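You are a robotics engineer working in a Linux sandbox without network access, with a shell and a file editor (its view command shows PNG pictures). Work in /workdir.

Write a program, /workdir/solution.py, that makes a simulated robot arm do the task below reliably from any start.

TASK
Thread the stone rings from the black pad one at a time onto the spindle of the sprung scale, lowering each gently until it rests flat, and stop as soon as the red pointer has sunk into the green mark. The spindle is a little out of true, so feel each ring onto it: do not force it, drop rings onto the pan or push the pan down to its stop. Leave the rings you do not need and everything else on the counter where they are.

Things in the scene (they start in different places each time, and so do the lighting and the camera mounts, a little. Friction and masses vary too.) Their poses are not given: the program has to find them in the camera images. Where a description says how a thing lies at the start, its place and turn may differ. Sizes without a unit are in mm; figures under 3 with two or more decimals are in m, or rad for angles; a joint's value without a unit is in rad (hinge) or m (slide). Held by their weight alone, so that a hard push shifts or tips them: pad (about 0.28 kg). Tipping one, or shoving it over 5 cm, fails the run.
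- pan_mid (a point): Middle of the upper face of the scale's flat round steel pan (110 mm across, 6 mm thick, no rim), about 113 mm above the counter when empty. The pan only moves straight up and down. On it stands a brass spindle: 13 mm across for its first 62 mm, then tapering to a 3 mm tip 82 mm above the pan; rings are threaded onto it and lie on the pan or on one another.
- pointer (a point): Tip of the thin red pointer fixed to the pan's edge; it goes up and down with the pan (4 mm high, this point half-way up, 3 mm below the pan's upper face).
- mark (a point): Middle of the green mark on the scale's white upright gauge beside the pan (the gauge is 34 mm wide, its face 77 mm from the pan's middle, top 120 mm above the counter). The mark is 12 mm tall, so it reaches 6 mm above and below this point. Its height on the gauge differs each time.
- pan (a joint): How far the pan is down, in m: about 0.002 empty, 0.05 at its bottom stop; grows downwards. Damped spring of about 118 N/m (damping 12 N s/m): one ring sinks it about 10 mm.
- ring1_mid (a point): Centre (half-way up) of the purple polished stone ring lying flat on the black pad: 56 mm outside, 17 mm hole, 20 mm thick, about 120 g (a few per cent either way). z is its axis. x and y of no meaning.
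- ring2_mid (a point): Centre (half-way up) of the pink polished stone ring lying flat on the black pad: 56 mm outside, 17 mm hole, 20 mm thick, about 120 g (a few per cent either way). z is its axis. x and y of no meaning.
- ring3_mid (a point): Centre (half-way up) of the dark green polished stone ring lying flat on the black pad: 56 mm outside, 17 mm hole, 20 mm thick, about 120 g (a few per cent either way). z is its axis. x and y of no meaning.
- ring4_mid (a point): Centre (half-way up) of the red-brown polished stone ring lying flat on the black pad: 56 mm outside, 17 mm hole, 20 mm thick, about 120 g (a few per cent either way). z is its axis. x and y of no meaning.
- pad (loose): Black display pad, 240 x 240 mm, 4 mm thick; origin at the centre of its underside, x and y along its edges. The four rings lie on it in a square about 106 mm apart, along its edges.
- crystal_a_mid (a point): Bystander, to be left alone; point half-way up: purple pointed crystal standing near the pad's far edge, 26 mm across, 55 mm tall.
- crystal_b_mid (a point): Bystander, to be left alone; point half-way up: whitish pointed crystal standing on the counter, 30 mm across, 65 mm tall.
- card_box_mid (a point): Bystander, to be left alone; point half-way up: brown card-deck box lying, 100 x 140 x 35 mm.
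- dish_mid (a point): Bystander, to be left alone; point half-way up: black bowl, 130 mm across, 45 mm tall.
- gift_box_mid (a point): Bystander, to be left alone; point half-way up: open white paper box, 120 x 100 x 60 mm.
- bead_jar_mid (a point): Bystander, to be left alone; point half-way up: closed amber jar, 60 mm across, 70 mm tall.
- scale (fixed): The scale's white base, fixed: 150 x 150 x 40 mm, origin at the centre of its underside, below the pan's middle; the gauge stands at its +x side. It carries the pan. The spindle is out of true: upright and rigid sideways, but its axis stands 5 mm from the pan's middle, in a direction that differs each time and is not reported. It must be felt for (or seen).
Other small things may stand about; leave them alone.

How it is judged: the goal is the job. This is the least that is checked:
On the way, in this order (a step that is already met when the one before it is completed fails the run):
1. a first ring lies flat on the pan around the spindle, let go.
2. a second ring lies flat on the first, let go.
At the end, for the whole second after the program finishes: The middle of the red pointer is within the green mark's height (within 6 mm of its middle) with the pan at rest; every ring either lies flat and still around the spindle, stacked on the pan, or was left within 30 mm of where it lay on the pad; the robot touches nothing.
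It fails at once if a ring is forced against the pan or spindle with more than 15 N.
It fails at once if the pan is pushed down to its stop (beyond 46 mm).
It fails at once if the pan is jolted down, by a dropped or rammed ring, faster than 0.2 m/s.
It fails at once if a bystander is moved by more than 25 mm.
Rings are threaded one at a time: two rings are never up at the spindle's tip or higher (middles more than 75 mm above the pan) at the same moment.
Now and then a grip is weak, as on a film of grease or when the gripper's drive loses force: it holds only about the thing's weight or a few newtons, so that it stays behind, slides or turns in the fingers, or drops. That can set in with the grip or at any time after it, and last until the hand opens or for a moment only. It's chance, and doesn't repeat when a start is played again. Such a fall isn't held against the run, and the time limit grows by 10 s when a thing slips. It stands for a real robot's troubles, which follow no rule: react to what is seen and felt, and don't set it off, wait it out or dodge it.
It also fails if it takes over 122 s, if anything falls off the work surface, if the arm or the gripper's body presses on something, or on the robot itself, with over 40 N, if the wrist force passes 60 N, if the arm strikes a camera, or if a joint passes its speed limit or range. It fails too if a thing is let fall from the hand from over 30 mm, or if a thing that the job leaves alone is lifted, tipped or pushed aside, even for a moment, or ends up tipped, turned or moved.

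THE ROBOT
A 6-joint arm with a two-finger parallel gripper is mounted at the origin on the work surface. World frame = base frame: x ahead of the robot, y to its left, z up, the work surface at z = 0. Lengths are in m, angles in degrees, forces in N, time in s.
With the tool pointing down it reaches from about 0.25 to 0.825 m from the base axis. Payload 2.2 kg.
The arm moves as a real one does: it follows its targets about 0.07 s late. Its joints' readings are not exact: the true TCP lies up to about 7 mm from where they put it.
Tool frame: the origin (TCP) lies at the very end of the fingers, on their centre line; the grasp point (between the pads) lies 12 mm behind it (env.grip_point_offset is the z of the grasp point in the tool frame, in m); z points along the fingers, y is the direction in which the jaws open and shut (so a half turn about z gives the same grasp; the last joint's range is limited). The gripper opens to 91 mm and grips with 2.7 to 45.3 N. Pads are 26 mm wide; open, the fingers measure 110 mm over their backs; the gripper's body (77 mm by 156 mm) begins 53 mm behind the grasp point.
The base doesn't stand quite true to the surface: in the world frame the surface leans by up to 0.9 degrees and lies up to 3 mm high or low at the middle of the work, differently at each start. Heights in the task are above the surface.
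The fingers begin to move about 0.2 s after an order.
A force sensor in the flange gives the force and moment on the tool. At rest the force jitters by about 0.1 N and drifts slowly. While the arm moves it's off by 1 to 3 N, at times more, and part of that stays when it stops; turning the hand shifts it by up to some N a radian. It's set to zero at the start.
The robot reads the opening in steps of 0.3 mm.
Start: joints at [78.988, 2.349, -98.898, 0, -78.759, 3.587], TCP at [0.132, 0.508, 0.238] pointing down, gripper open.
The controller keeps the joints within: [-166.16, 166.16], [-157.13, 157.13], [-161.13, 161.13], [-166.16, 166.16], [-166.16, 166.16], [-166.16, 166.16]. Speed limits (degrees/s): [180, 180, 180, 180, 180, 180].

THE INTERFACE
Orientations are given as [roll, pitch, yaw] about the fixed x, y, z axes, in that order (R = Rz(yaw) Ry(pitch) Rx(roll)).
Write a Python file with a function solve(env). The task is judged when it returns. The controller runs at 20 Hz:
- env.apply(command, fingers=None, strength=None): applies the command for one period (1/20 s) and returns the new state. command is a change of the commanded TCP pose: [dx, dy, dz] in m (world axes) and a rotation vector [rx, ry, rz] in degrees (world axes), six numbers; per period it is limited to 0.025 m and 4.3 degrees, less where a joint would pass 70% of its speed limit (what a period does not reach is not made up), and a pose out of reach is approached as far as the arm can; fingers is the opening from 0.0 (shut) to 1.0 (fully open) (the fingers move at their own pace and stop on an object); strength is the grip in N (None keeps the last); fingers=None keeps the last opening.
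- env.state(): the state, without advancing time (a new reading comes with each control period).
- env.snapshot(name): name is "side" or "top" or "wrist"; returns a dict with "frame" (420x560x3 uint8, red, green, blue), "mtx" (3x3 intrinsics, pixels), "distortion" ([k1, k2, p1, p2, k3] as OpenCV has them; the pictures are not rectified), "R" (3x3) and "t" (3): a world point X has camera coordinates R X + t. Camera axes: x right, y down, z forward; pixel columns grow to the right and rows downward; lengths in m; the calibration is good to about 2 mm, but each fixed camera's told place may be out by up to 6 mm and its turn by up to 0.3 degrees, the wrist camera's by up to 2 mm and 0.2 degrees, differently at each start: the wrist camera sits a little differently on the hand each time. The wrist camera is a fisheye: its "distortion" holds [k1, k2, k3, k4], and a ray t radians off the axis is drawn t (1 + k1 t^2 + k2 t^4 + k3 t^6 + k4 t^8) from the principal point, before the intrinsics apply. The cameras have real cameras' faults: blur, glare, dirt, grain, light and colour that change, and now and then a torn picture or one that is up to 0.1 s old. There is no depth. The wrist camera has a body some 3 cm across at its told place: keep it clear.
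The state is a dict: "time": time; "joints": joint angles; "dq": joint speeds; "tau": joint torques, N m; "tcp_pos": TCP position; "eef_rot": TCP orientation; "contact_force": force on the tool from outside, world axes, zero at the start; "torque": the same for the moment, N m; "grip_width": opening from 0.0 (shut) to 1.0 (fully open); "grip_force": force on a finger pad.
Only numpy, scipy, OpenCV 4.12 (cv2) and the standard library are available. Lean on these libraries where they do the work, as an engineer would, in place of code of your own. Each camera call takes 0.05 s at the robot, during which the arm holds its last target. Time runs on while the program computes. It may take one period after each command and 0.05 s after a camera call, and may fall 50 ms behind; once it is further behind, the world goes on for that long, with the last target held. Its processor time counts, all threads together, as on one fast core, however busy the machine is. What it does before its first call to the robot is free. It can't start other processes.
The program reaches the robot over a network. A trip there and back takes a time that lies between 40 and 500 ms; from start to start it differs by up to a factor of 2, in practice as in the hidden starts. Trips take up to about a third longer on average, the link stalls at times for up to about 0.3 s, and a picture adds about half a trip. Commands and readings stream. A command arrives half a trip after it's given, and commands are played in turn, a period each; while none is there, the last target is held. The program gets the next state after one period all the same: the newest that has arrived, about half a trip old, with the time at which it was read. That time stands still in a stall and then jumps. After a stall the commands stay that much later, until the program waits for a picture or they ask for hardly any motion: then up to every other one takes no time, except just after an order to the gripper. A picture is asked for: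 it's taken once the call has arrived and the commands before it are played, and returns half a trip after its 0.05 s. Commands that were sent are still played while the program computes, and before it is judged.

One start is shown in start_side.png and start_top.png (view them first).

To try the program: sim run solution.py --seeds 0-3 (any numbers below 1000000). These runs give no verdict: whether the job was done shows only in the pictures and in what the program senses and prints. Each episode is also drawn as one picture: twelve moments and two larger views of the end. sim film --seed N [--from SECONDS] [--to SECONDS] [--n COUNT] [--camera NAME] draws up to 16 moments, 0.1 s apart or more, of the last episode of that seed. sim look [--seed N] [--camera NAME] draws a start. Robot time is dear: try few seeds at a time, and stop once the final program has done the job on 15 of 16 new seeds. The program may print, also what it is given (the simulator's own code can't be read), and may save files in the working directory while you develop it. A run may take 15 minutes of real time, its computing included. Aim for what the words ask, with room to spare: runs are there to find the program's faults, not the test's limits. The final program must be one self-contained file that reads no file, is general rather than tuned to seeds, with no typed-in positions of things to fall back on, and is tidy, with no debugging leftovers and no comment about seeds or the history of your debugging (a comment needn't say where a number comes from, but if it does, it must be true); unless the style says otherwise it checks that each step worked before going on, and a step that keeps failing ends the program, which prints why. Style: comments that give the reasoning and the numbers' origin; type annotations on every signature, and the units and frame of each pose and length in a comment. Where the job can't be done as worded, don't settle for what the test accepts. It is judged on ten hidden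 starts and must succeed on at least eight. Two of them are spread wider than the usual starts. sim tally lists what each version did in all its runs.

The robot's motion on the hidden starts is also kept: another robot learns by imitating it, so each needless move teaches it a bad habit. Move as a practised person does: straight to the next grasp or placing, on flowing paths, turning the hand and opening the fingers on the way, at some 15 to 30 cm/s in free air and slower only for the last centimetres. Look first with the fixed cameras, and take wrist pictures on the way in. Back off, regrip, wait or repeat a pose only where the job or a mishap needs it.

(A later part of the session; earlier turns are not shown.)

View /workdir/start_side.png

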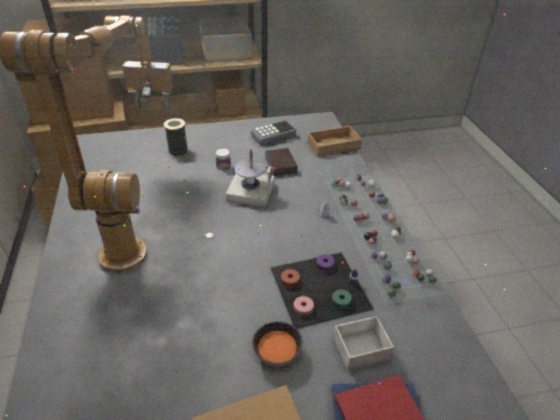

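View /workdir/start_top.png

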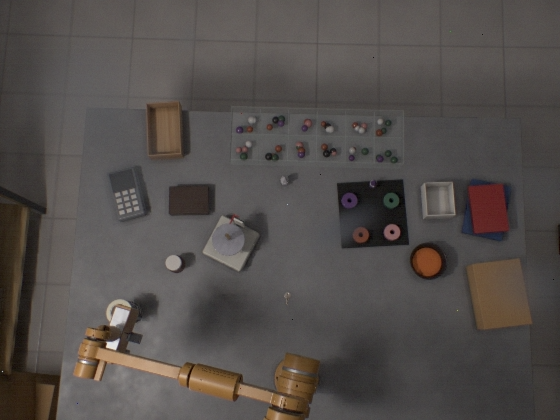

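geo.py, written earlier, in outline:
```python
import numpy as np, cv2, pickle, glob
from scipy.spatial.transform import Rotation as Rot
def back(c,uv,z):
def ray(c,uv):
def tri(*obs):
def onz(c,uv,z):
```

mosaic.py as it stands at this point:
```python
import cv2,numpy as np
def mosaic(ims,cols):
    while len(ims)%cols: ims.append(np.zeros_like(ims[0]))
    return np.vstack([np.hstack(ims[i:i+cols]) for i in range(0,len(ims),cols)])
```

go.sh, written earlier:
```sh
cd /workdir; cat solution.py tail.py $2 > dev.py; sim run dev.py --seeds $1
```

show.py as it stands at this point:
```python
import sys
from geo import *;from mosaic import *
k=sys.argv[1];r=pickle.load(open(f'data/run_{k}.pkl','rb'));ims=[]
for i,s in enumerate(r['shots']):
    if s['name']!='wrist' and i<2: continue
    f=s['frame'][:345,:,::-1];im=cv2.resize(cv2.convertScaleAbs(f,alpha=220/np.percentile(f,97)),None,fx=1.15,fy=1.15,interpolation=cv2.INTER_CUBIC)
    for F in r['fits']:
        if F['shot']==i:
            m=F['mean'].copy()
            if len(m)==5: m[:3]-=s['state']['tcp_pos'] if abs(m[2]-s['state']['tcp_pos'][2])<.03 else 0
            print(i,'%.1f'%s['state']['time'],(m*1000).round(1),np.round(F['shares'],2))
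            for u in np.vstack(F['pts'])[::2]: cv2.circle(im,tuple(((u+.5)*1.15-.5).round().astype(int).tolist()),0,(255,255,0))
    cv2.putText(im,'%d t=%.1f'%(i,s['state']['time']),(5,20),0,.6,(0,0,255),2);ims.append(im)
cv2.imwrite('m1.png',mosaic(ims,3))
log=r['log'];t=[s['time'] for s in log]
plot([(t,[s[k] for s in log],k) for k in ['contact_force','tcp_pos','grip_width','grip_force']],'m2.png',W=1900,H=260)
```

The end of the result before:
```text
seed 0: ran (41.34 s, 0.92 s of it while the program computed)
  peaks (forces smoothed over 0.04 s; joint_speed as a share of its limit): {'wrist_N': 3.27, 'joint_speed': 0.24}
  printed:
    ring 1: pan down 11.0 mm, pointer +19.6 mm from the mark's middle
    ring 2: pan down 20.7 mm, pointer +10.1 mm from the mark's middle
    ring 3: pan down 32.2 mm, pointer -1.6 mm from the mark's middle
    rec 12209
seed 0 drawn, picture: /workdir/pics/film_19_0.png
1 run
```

```bash
cd /workdir; python3 show.py 12209
```

View /workdir/m1.png

View /workdir/m2.png

View /workdir/pics/film_19_0.png

```text
2 4.9 [ 511.5   79.   115.6    5.1  -12.6 -486.5   -0.8    4.4  -28.    -0. ] [0.96 0.9  0.97]
3 7.6 [ 522.6 -182.7   26.9    2.     3.9] [0.87]
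4 11.4 [ 511.5   80.3  119.4   -0.2   -8.5 -479.5    0.4    5.4  -33.3   -0. ] [0.85 0.46 0.91 0.87]
4 11.4 [-1.7 -2.1 14.5  2.1 15.6] [0.66]
5 17.1 [ 511.5   80.4  119.3   -0.1   -8.7 -479.1    0.4    5.5  -33.5   11. ] [0.73 0.61 0.72]
6 19.0 [ 632.3 -177.9   27.3    0.4    0.8] [0.82]
7 23.2 [-0.7 -1.7 15.9 -6.2 17.7] [0.61]
8 28.4 [ 511.4   80.4  119.3    0.    -8.9 -478.3    0.4    5.5  -33.8   20.7] [0.57 0.49 0.83]
9 30.6 [ 503.8 -290.6   27.2   10.3    9.2] [0.8]
10 35.0 [-1.8 -1.6 13.8 -3.7 43.2] [0.52]
11 39.8 [ 511.5   80.6  119.4   -0.    -9.2 -479.4    0.5    5.4  -33.5   32.2] [0.65 0.51 0.68]
```

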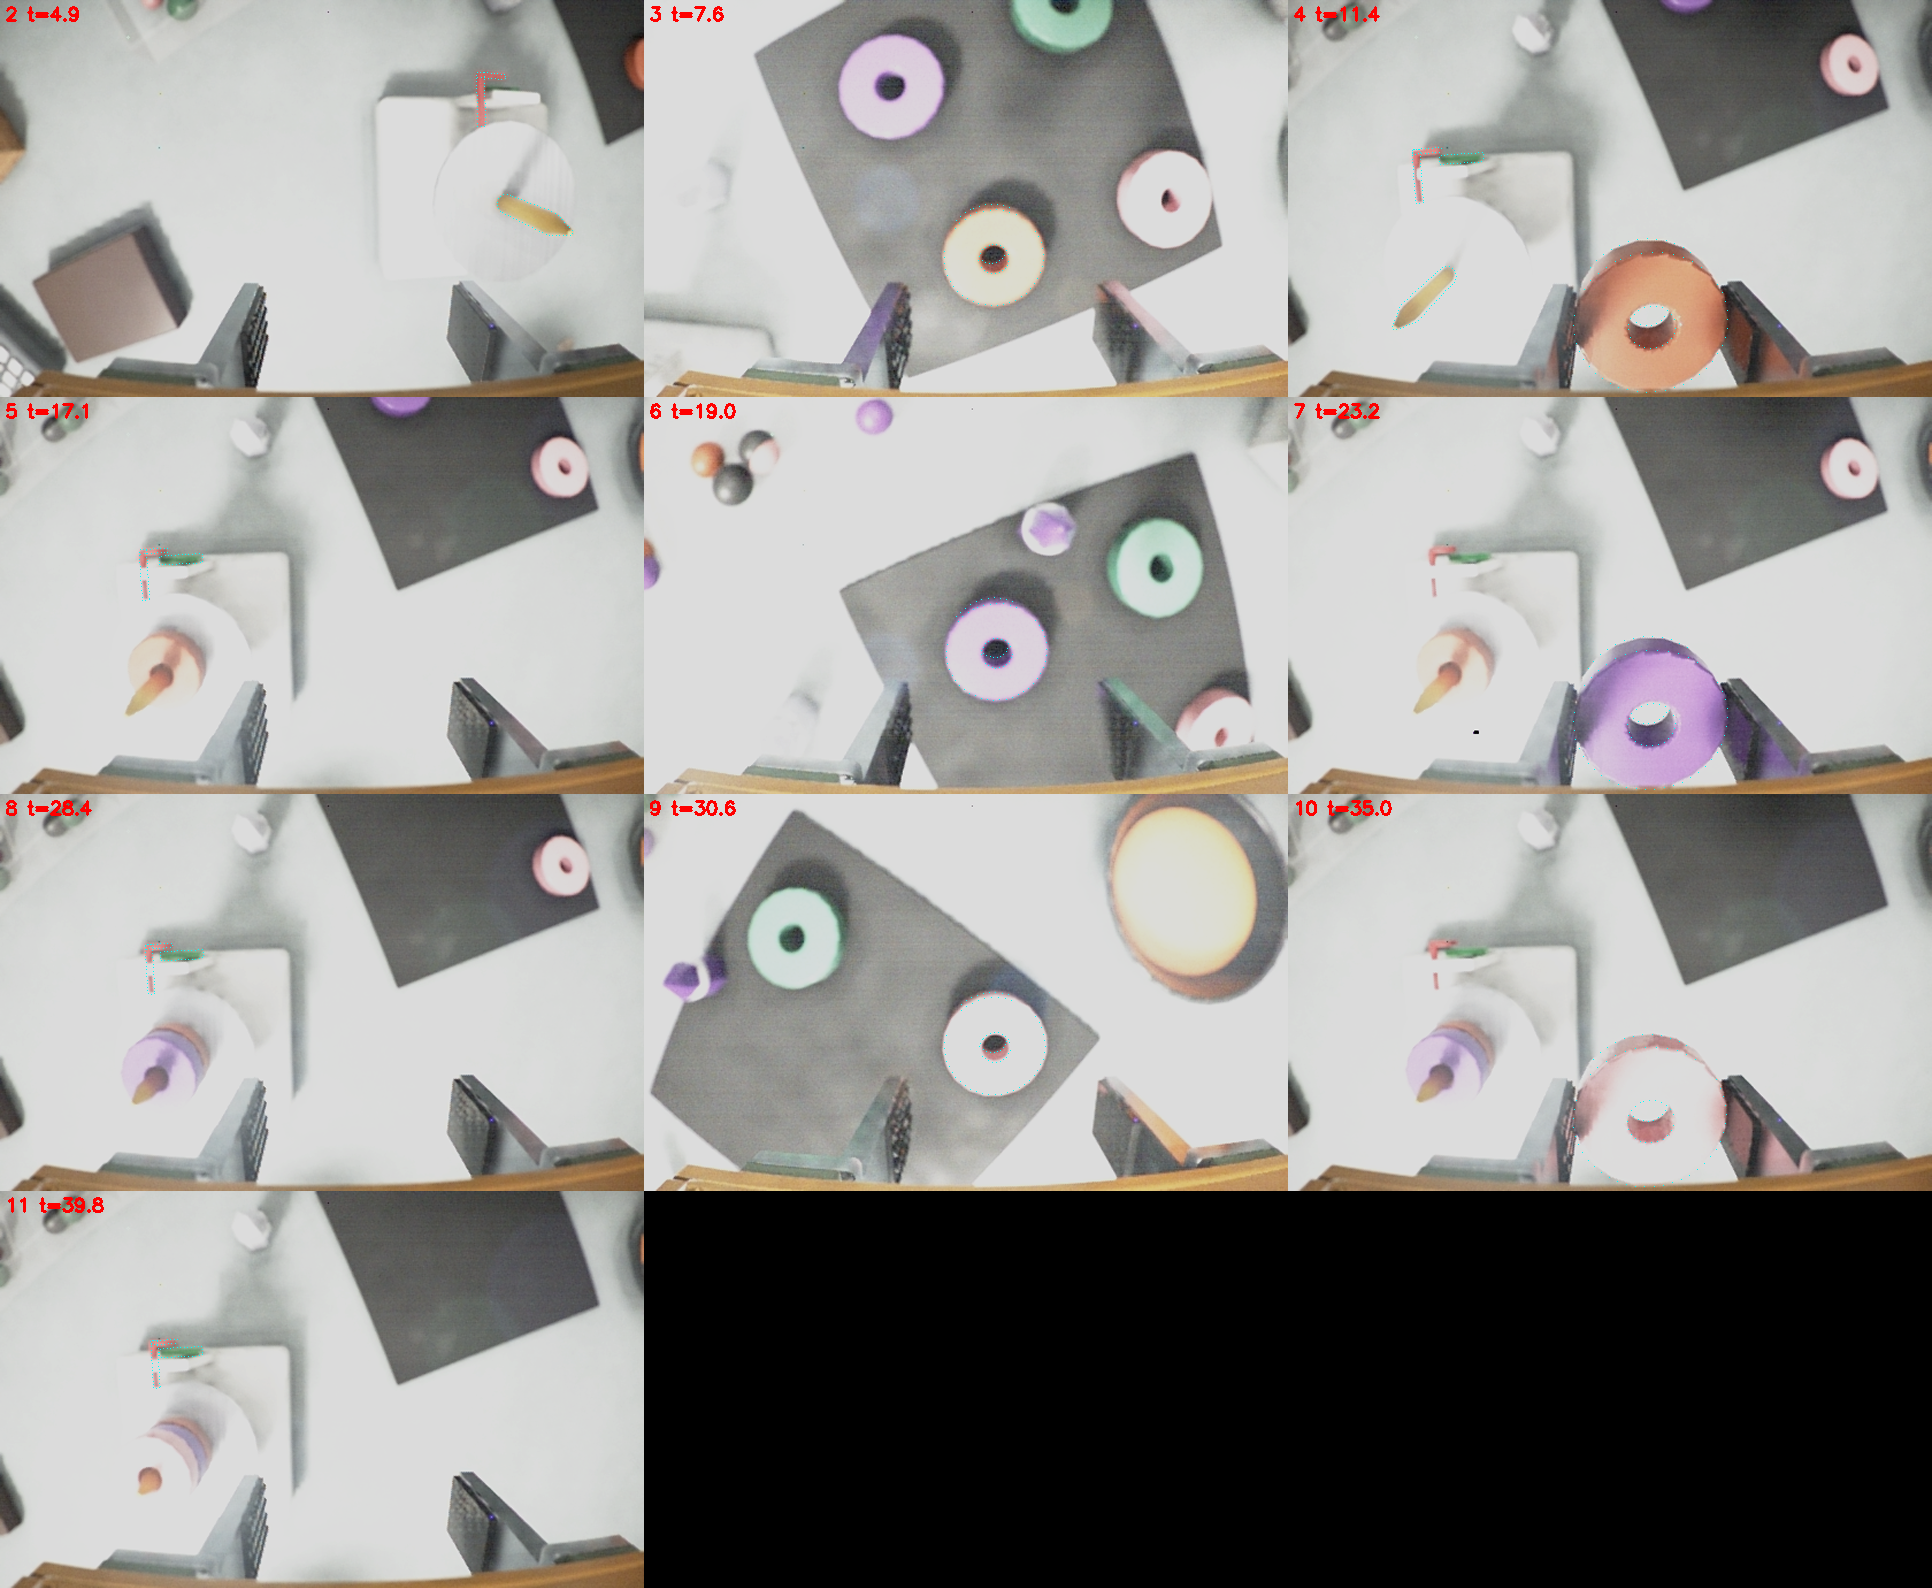

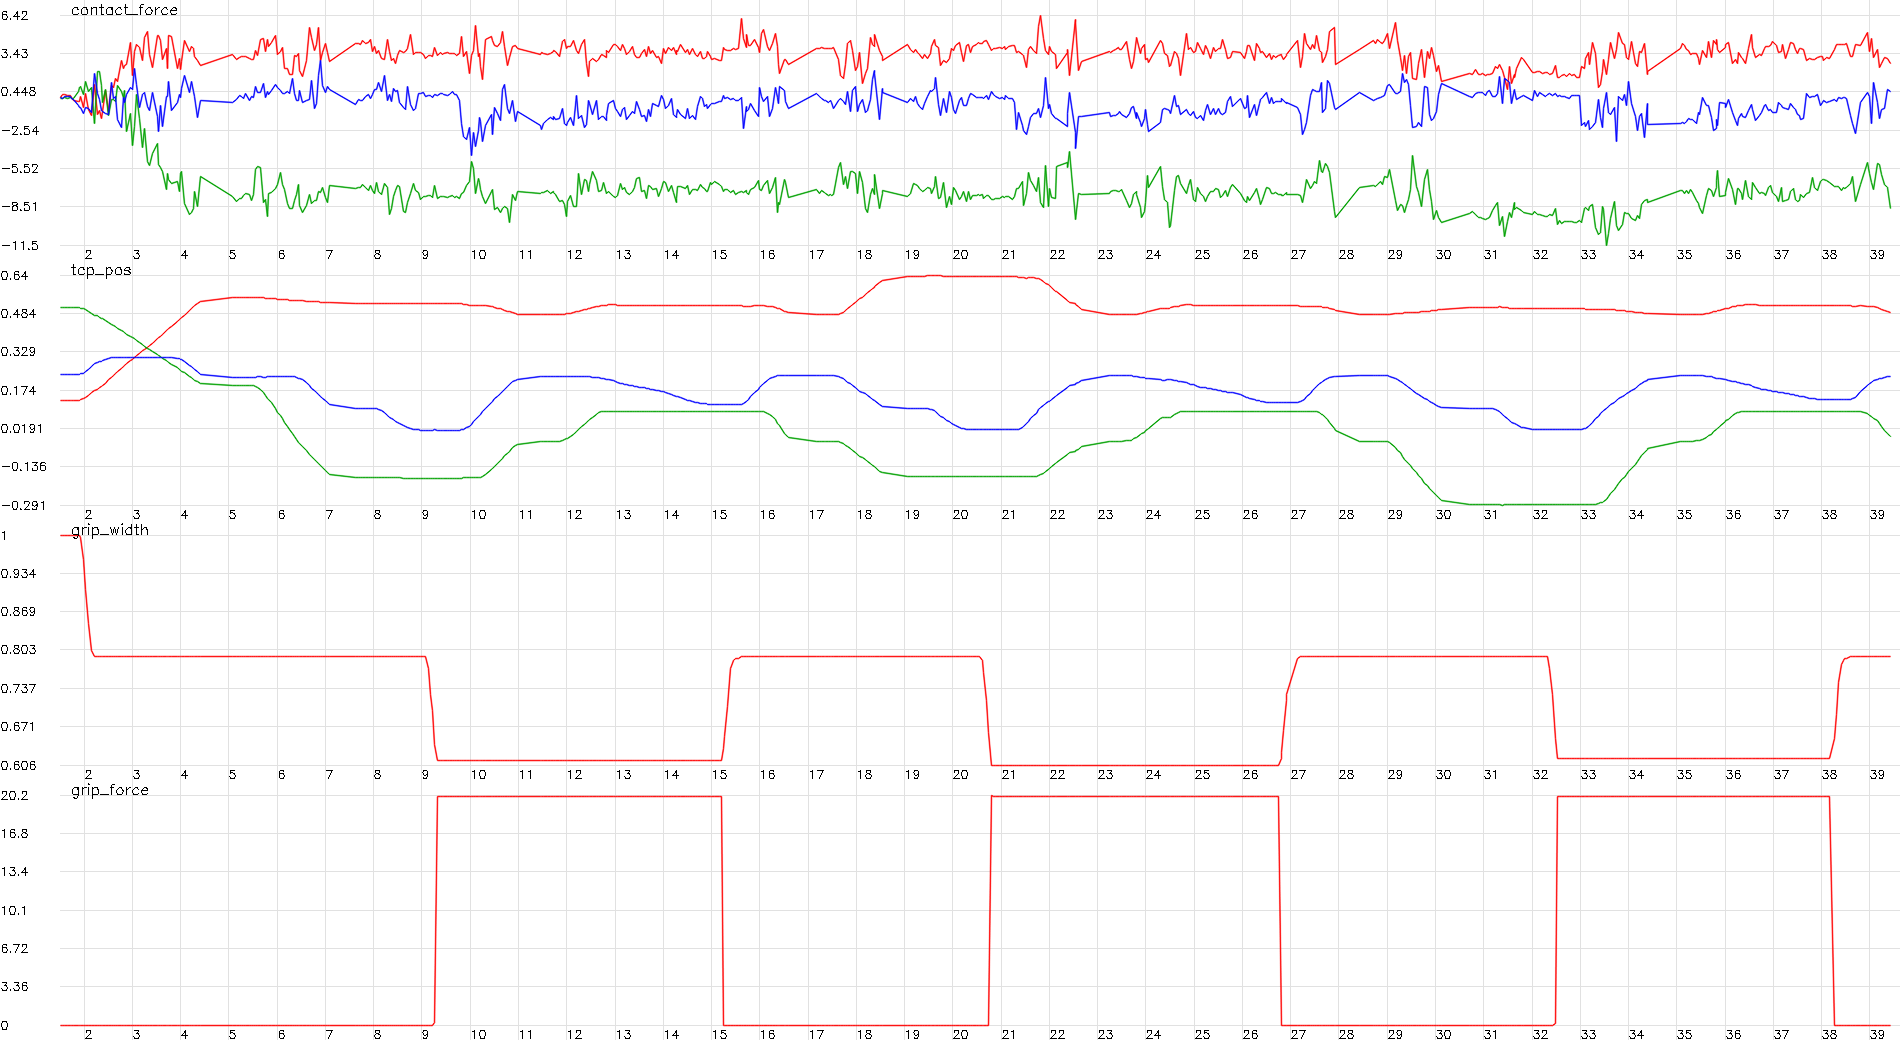

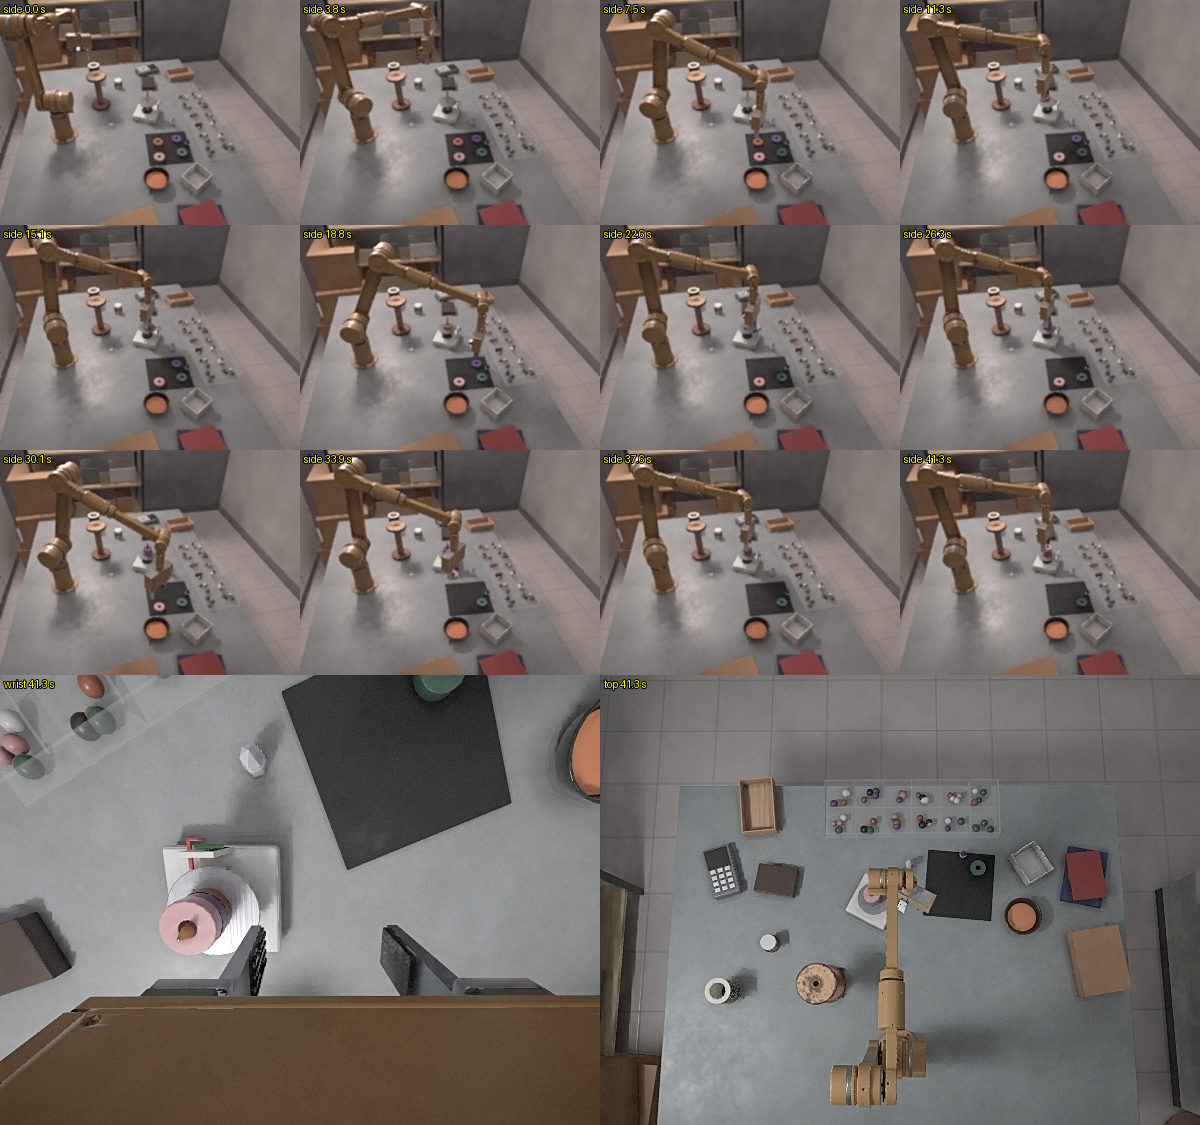

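```bash
cd /workdir; sh go.sh 1-5
```

```text
seed 1: ran (51.1 s, 0.87 s of it while the program computed)
  peaks (forces smoothed over 0.04 s; joint_speed as a share of its limit): {'wrist_N': 2.39, 'joint_speed': 0.21}
  printed:
    ring 1: pan down 9.1 mm, pointer +24.7 mm from the mark's middle
    ring 2: pan down 19.1 mm, pointer +15.3 mm from the mark's middle
    ring 3: pan down 29.4 mm, pointer +5.1 mm from the mark's middle
    ring 4: pan down 40.1 mm, pointer -5.6 mm from the mark's middle
    rec 41380
seed 2: ran (28.57 s, 0.88 s of it while the program computed)
  peaks (forces smoothed over 0.04 s; joint_speed as a share of its limit): {'wrist_N': 2.33, 'joint_speed': 0.4}
  printed:
    ring 1: pan down 10.5 mm, pointer -12.5 mm from the mark's middle
    ring 2: pan down 21.3 mm, pointer -23.2 mm from the mark's middle
    stopped: the pointer has passed the mark
    rec 19417
seed 3: ran (45.98 s, 0.87 s of it while the program computed)
  peaks (forces smoothed over 0.04 s; joint_speed as a share of its limit): {'wrist_N': 2.81, 'joint_speed': 0.27}
  printed:
    ring 1: pan down 9.3 mm, pointer +23.5 mm from the mark's middle
    ring 2: pan down 20.0 mm, pointer +12.9 mm from the mark's middle
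    ring 3: pan down 30.1 mm, pointer +3.0 mm from the mark's middle
    rec 64854
seed 4: ran (40.4 s, 0.9 s of it while the program computed)
  peaks (forces smoothed over 0.04 s; joint_speed as a share of its limit): {'wrist_N': 29.06, 'joint_speed': 0.25}
  printed:
    ring 1: pan down 10.4 mm, pointer +19.3 mm from the mark's middle
    ring 2: pan down 20.9 mm, pointer +8.8 mm from the mark's middle
    ring 3: pan down 31.2 mm, pointer -1.2 mm from the mark's middle
    rec 72725
seed 5: ran (11.22 s, 0.84 s of it while the program computed)
  peaks (forces smoothed over 0.04 s; joint_speed as a share of its limit): {'wrist_N': 1.73, 'joint_speed': 0.24}
  printed:
    stopped: slipped
    rec 54089
seed 1 drawn, picture: /workdir/pics/film_24_1.png
seed 2 drawn, picture: /workdir/pics/film_24_2.png
seed 3 drawn, picture: /workdir/pics/film_24_3.png
seed 4 drawn, picture: /workdir/pics/film_24_4.png
seed 5 drawn, picture: /workdir/pics/film_24_5.png
5 run
```

```bash
cd /workdir; for k in 41380 19417 64854 54089 72725; do echo $k; python3 show.py $k; cp m1.png w_$k.png; cp m2.png f_$k.png; done
cat > zoomg.py <<'E'
import sys
from geo import *;from mosaic import *
ims=[]
for k in sys.argv[1:]:
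    r=pickle.load(open(f'data/run_{k}.pkl','rb'));row=[]
    for F in r['fits']:
        if len(F['mean'])==10 and len(row)<6:
            f=r['shots'][F['shot']]['frame'][...,::-1];c=(F['pts'][1].mean(0)+[-20,-20]).astype(int)
            im=cv2.resize(cv2.convertScaleAbs(f[c[1]:c[1]+64,c[0]:c[0]+80],alpha=220/np.percentile(f[:330],97)),None,fx=4,fy=4,interpolation=cv2.INTER_CUBIC)
            for u in np.vstack(F['pts']): cv2.circle(im,tuple(((u-c+.5)*4-.5).round().astype(int).tolist()),0,(255,0,0))
            cv2.putText(im,k+' %d'%F['shot'],(5,250),0,.5,(0,0,255));row.append(im)
    ims+=row+[row[0]*0]*(6-len(row))
cv2.imwrite('m1.png',mosaic(ims,6))
E
python3 zoomg.py 12209 41380 19417 64854 72725
```

View /workdir/m1.png

View /workdir/w_72725.png

View /workdir/f_72725.png

View /workdir/pics/film_24_5.png

```text
41380
2 4.1 [586.1 143.5 111.4   2.1  -5.7 154.7  -2.8  -5.  -28.    0. ] [0.97 0.9  0.9 ]
3 6.9 [ 576.1 -220.5   24.5   -0.8   -1.5] [0.78]
4 11.0 [584.7 145.4 115.4  -6.3  -4.9 152.5  -1.2  -4.4 -35.6  -0. ] [0.96 0.56 0.78 0.87]
4 11.0 [ -0.2  -0.3  16.5 -20.8   6.8] [0.65]
5 16.5 [584.5 145.3 114.9  -6.1  -4.9 151.3  -1.2  -4.6 -36.8   9.1] [0.78 0.58 0.83]
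6 18.8 [ 414.6 -262.2   25.4   -4.4    0.4] [0.84]
7 23.1 [  0.1   0.1  16.4 -20.1   7.2] [0.69]
8 28.2 [584.4 145.3 114.7  -5.7  -4.9 151.6  -1.3  -4.5 -37.3  19.1] [0.77 0.57 0.78]
9 30.6 [ 504.4 -334.3   27.6   -6.1    3.7] [0.88]
10 35.0 [  0.    0.5  15.1 -21.7  13.7] [0.66]
11 39.9 [584.4 145.3 114.7  -5.7  -4.7 152.6  -1.3  -4.5 -37.5  29.4] [0.77 0.56 0.71]
12 41.7 [ 492.2 -140.8   24.5   -2.5   -1.3] [0.77]
13 45.6 [ -0.   -0.2  16.2 -26.7  14.6] [0.67]
14 49.7 [584.3 145.3 114.7  -5.4  -4.3 154.1  -1.4  -4.4 -37.5  40.1] [0.76 0.54 0.73]
19417
2 4.6 [ 530.5   83.4  114.7   -1.5   -8.2 -403.5   -5.8   -1.8  -28.    -0. ] [0.97 0.9  1.  ]
3 7.2 [ 490.2 -120.1   21.3   -1.9   -2. ] [0.76]
4 10.7 [ 530.7   83.6  116.7   -3.6   -5.3 -395.3   -5.4   -0.8   -1.    -0. ] [0.86 0.56 0.95 0.64]
4 10.7 [-1.4 -2.6 14.7 16.1 37.3] [0.62]
5 16.2 [ 530.8   83.4  116.7   -3.6   -5.2 -393.3   -5.4   -0.6   -1.1   10.5] [0.78 0.58 0.53]
6 18.1 [603.8 -87.1  23.1  -8.5   2.7] [0.88]
7 22.0 [ 0.2 -2.6 16.2  5.1 26.2] [0.68]
8 27.2 [ 530.9   83.3  116.6   -3.5   -5.1 -391.4   -5.5   -0.5   -1.1   21.3] [0.77 0.57 0.42]
64854
2 4.4 [506.6 271.7 112.   -0.2 -15.8  87.   -5.1  -3.8 -28.    0. ] [0.96 0.85 0.93]
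3 7.9 [ 486.7 -222.4   23.     0.9   -2. ] [0.87]
4 12.7 [505.3 273.7 115.7  -0.1 -21.   87.8  -3.5  -3.5 -35.6  -0. ] [0.92 0.87 0.91 0.84]
4 12.7 [ -0.6  -1.7  14.2 -13.9  17.4] [0.77]
5 18.4 [505.1 273.8 115.6   0.1 -21.4  87.9  -3.5  -3.5 -35.8   9.3] [0.78 0.84 0.78]
6 21.2 [ 574.3 -279.    23.     0.7   -3.6] [0.8]
7 26.0 [ -0.5  -1.4  16.6 -17.8  -0.6] [0.63]
8 31.1 [505.  273.9 115.6   0.3 -21.5  88.3  -3.5  -3.5 -35.9  20. ] [0.77 0.65 0.77]
9 34.3 [ 535.3 -369.2   21.    -2.    -5.7] [0.86]
10 39.6 [ -0.5  -1.8  16.6 -12.2   3.9] [0.63]
11 44.5 [505.  273.9 115.5   0.5 -21.4  88.4  -3.5  -3.5 -36.1  30.1] [0.73 0.58 0.63]
54089
2 4.5 [ 576.2  221.2  115.1    4.1  -11.2 -212.6   -6.    -1.3  -28.    -0. ] [0.97 0.88 0.9 ]
3 7.2 [513.1 -61.2  21.5  -3.2  -3.5] [0.82]
72725
2 4.6 [ 482.9  172.8  112.4    3.8   -9.2 -420.6   -3.7   -4.6  -28.     0. ] [0.97 0.88 0.93]
3 7.4 [ 574.2 -144.5   24.8   -2.6    0.9] [0.76]
4 11.3 [ 482.5  174.3  116.7   -4.1   -4.5 -411.    -2.4   -3.4  -32.9   -0. ] [0.82 0.9  1.   0.93]
4 11.3 [ 0.4 -1.6 17.6 -5.1 24.8] [0.65]
5 16.8 [ 482.4  174.5  116.9   -4.1   -4.7 -410.5   -2.4   -3.4  -32.8   10.4] [0.78 0.89 0.85]
6 18.6 [ 441.1 -165.7   24.    -2.5    0.7] [0.78]
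7 22.5 [ 0.4 -2.2 15.8  2.8 15.3] [0.63]
8 27.6 [ 482.4  174.6  116.9   -3.9   -4.7 -409.8   -2.4   -3.3  -32.7   20.9] [0.74 0.78 0.82]
9 29.8 [ 490.  -251.6   25.8   -2.2   -1. ] [0.79]
10 34.2 [-1.8 -1.6 14.9 -0.6 12. ] [0.67]
11 39.0 [ 482.4  174.6  116.8   -3.6   -4.5 -409.4   -2.4   -3.3  -33.    31.2] [0.73 0.91 0.73]
```

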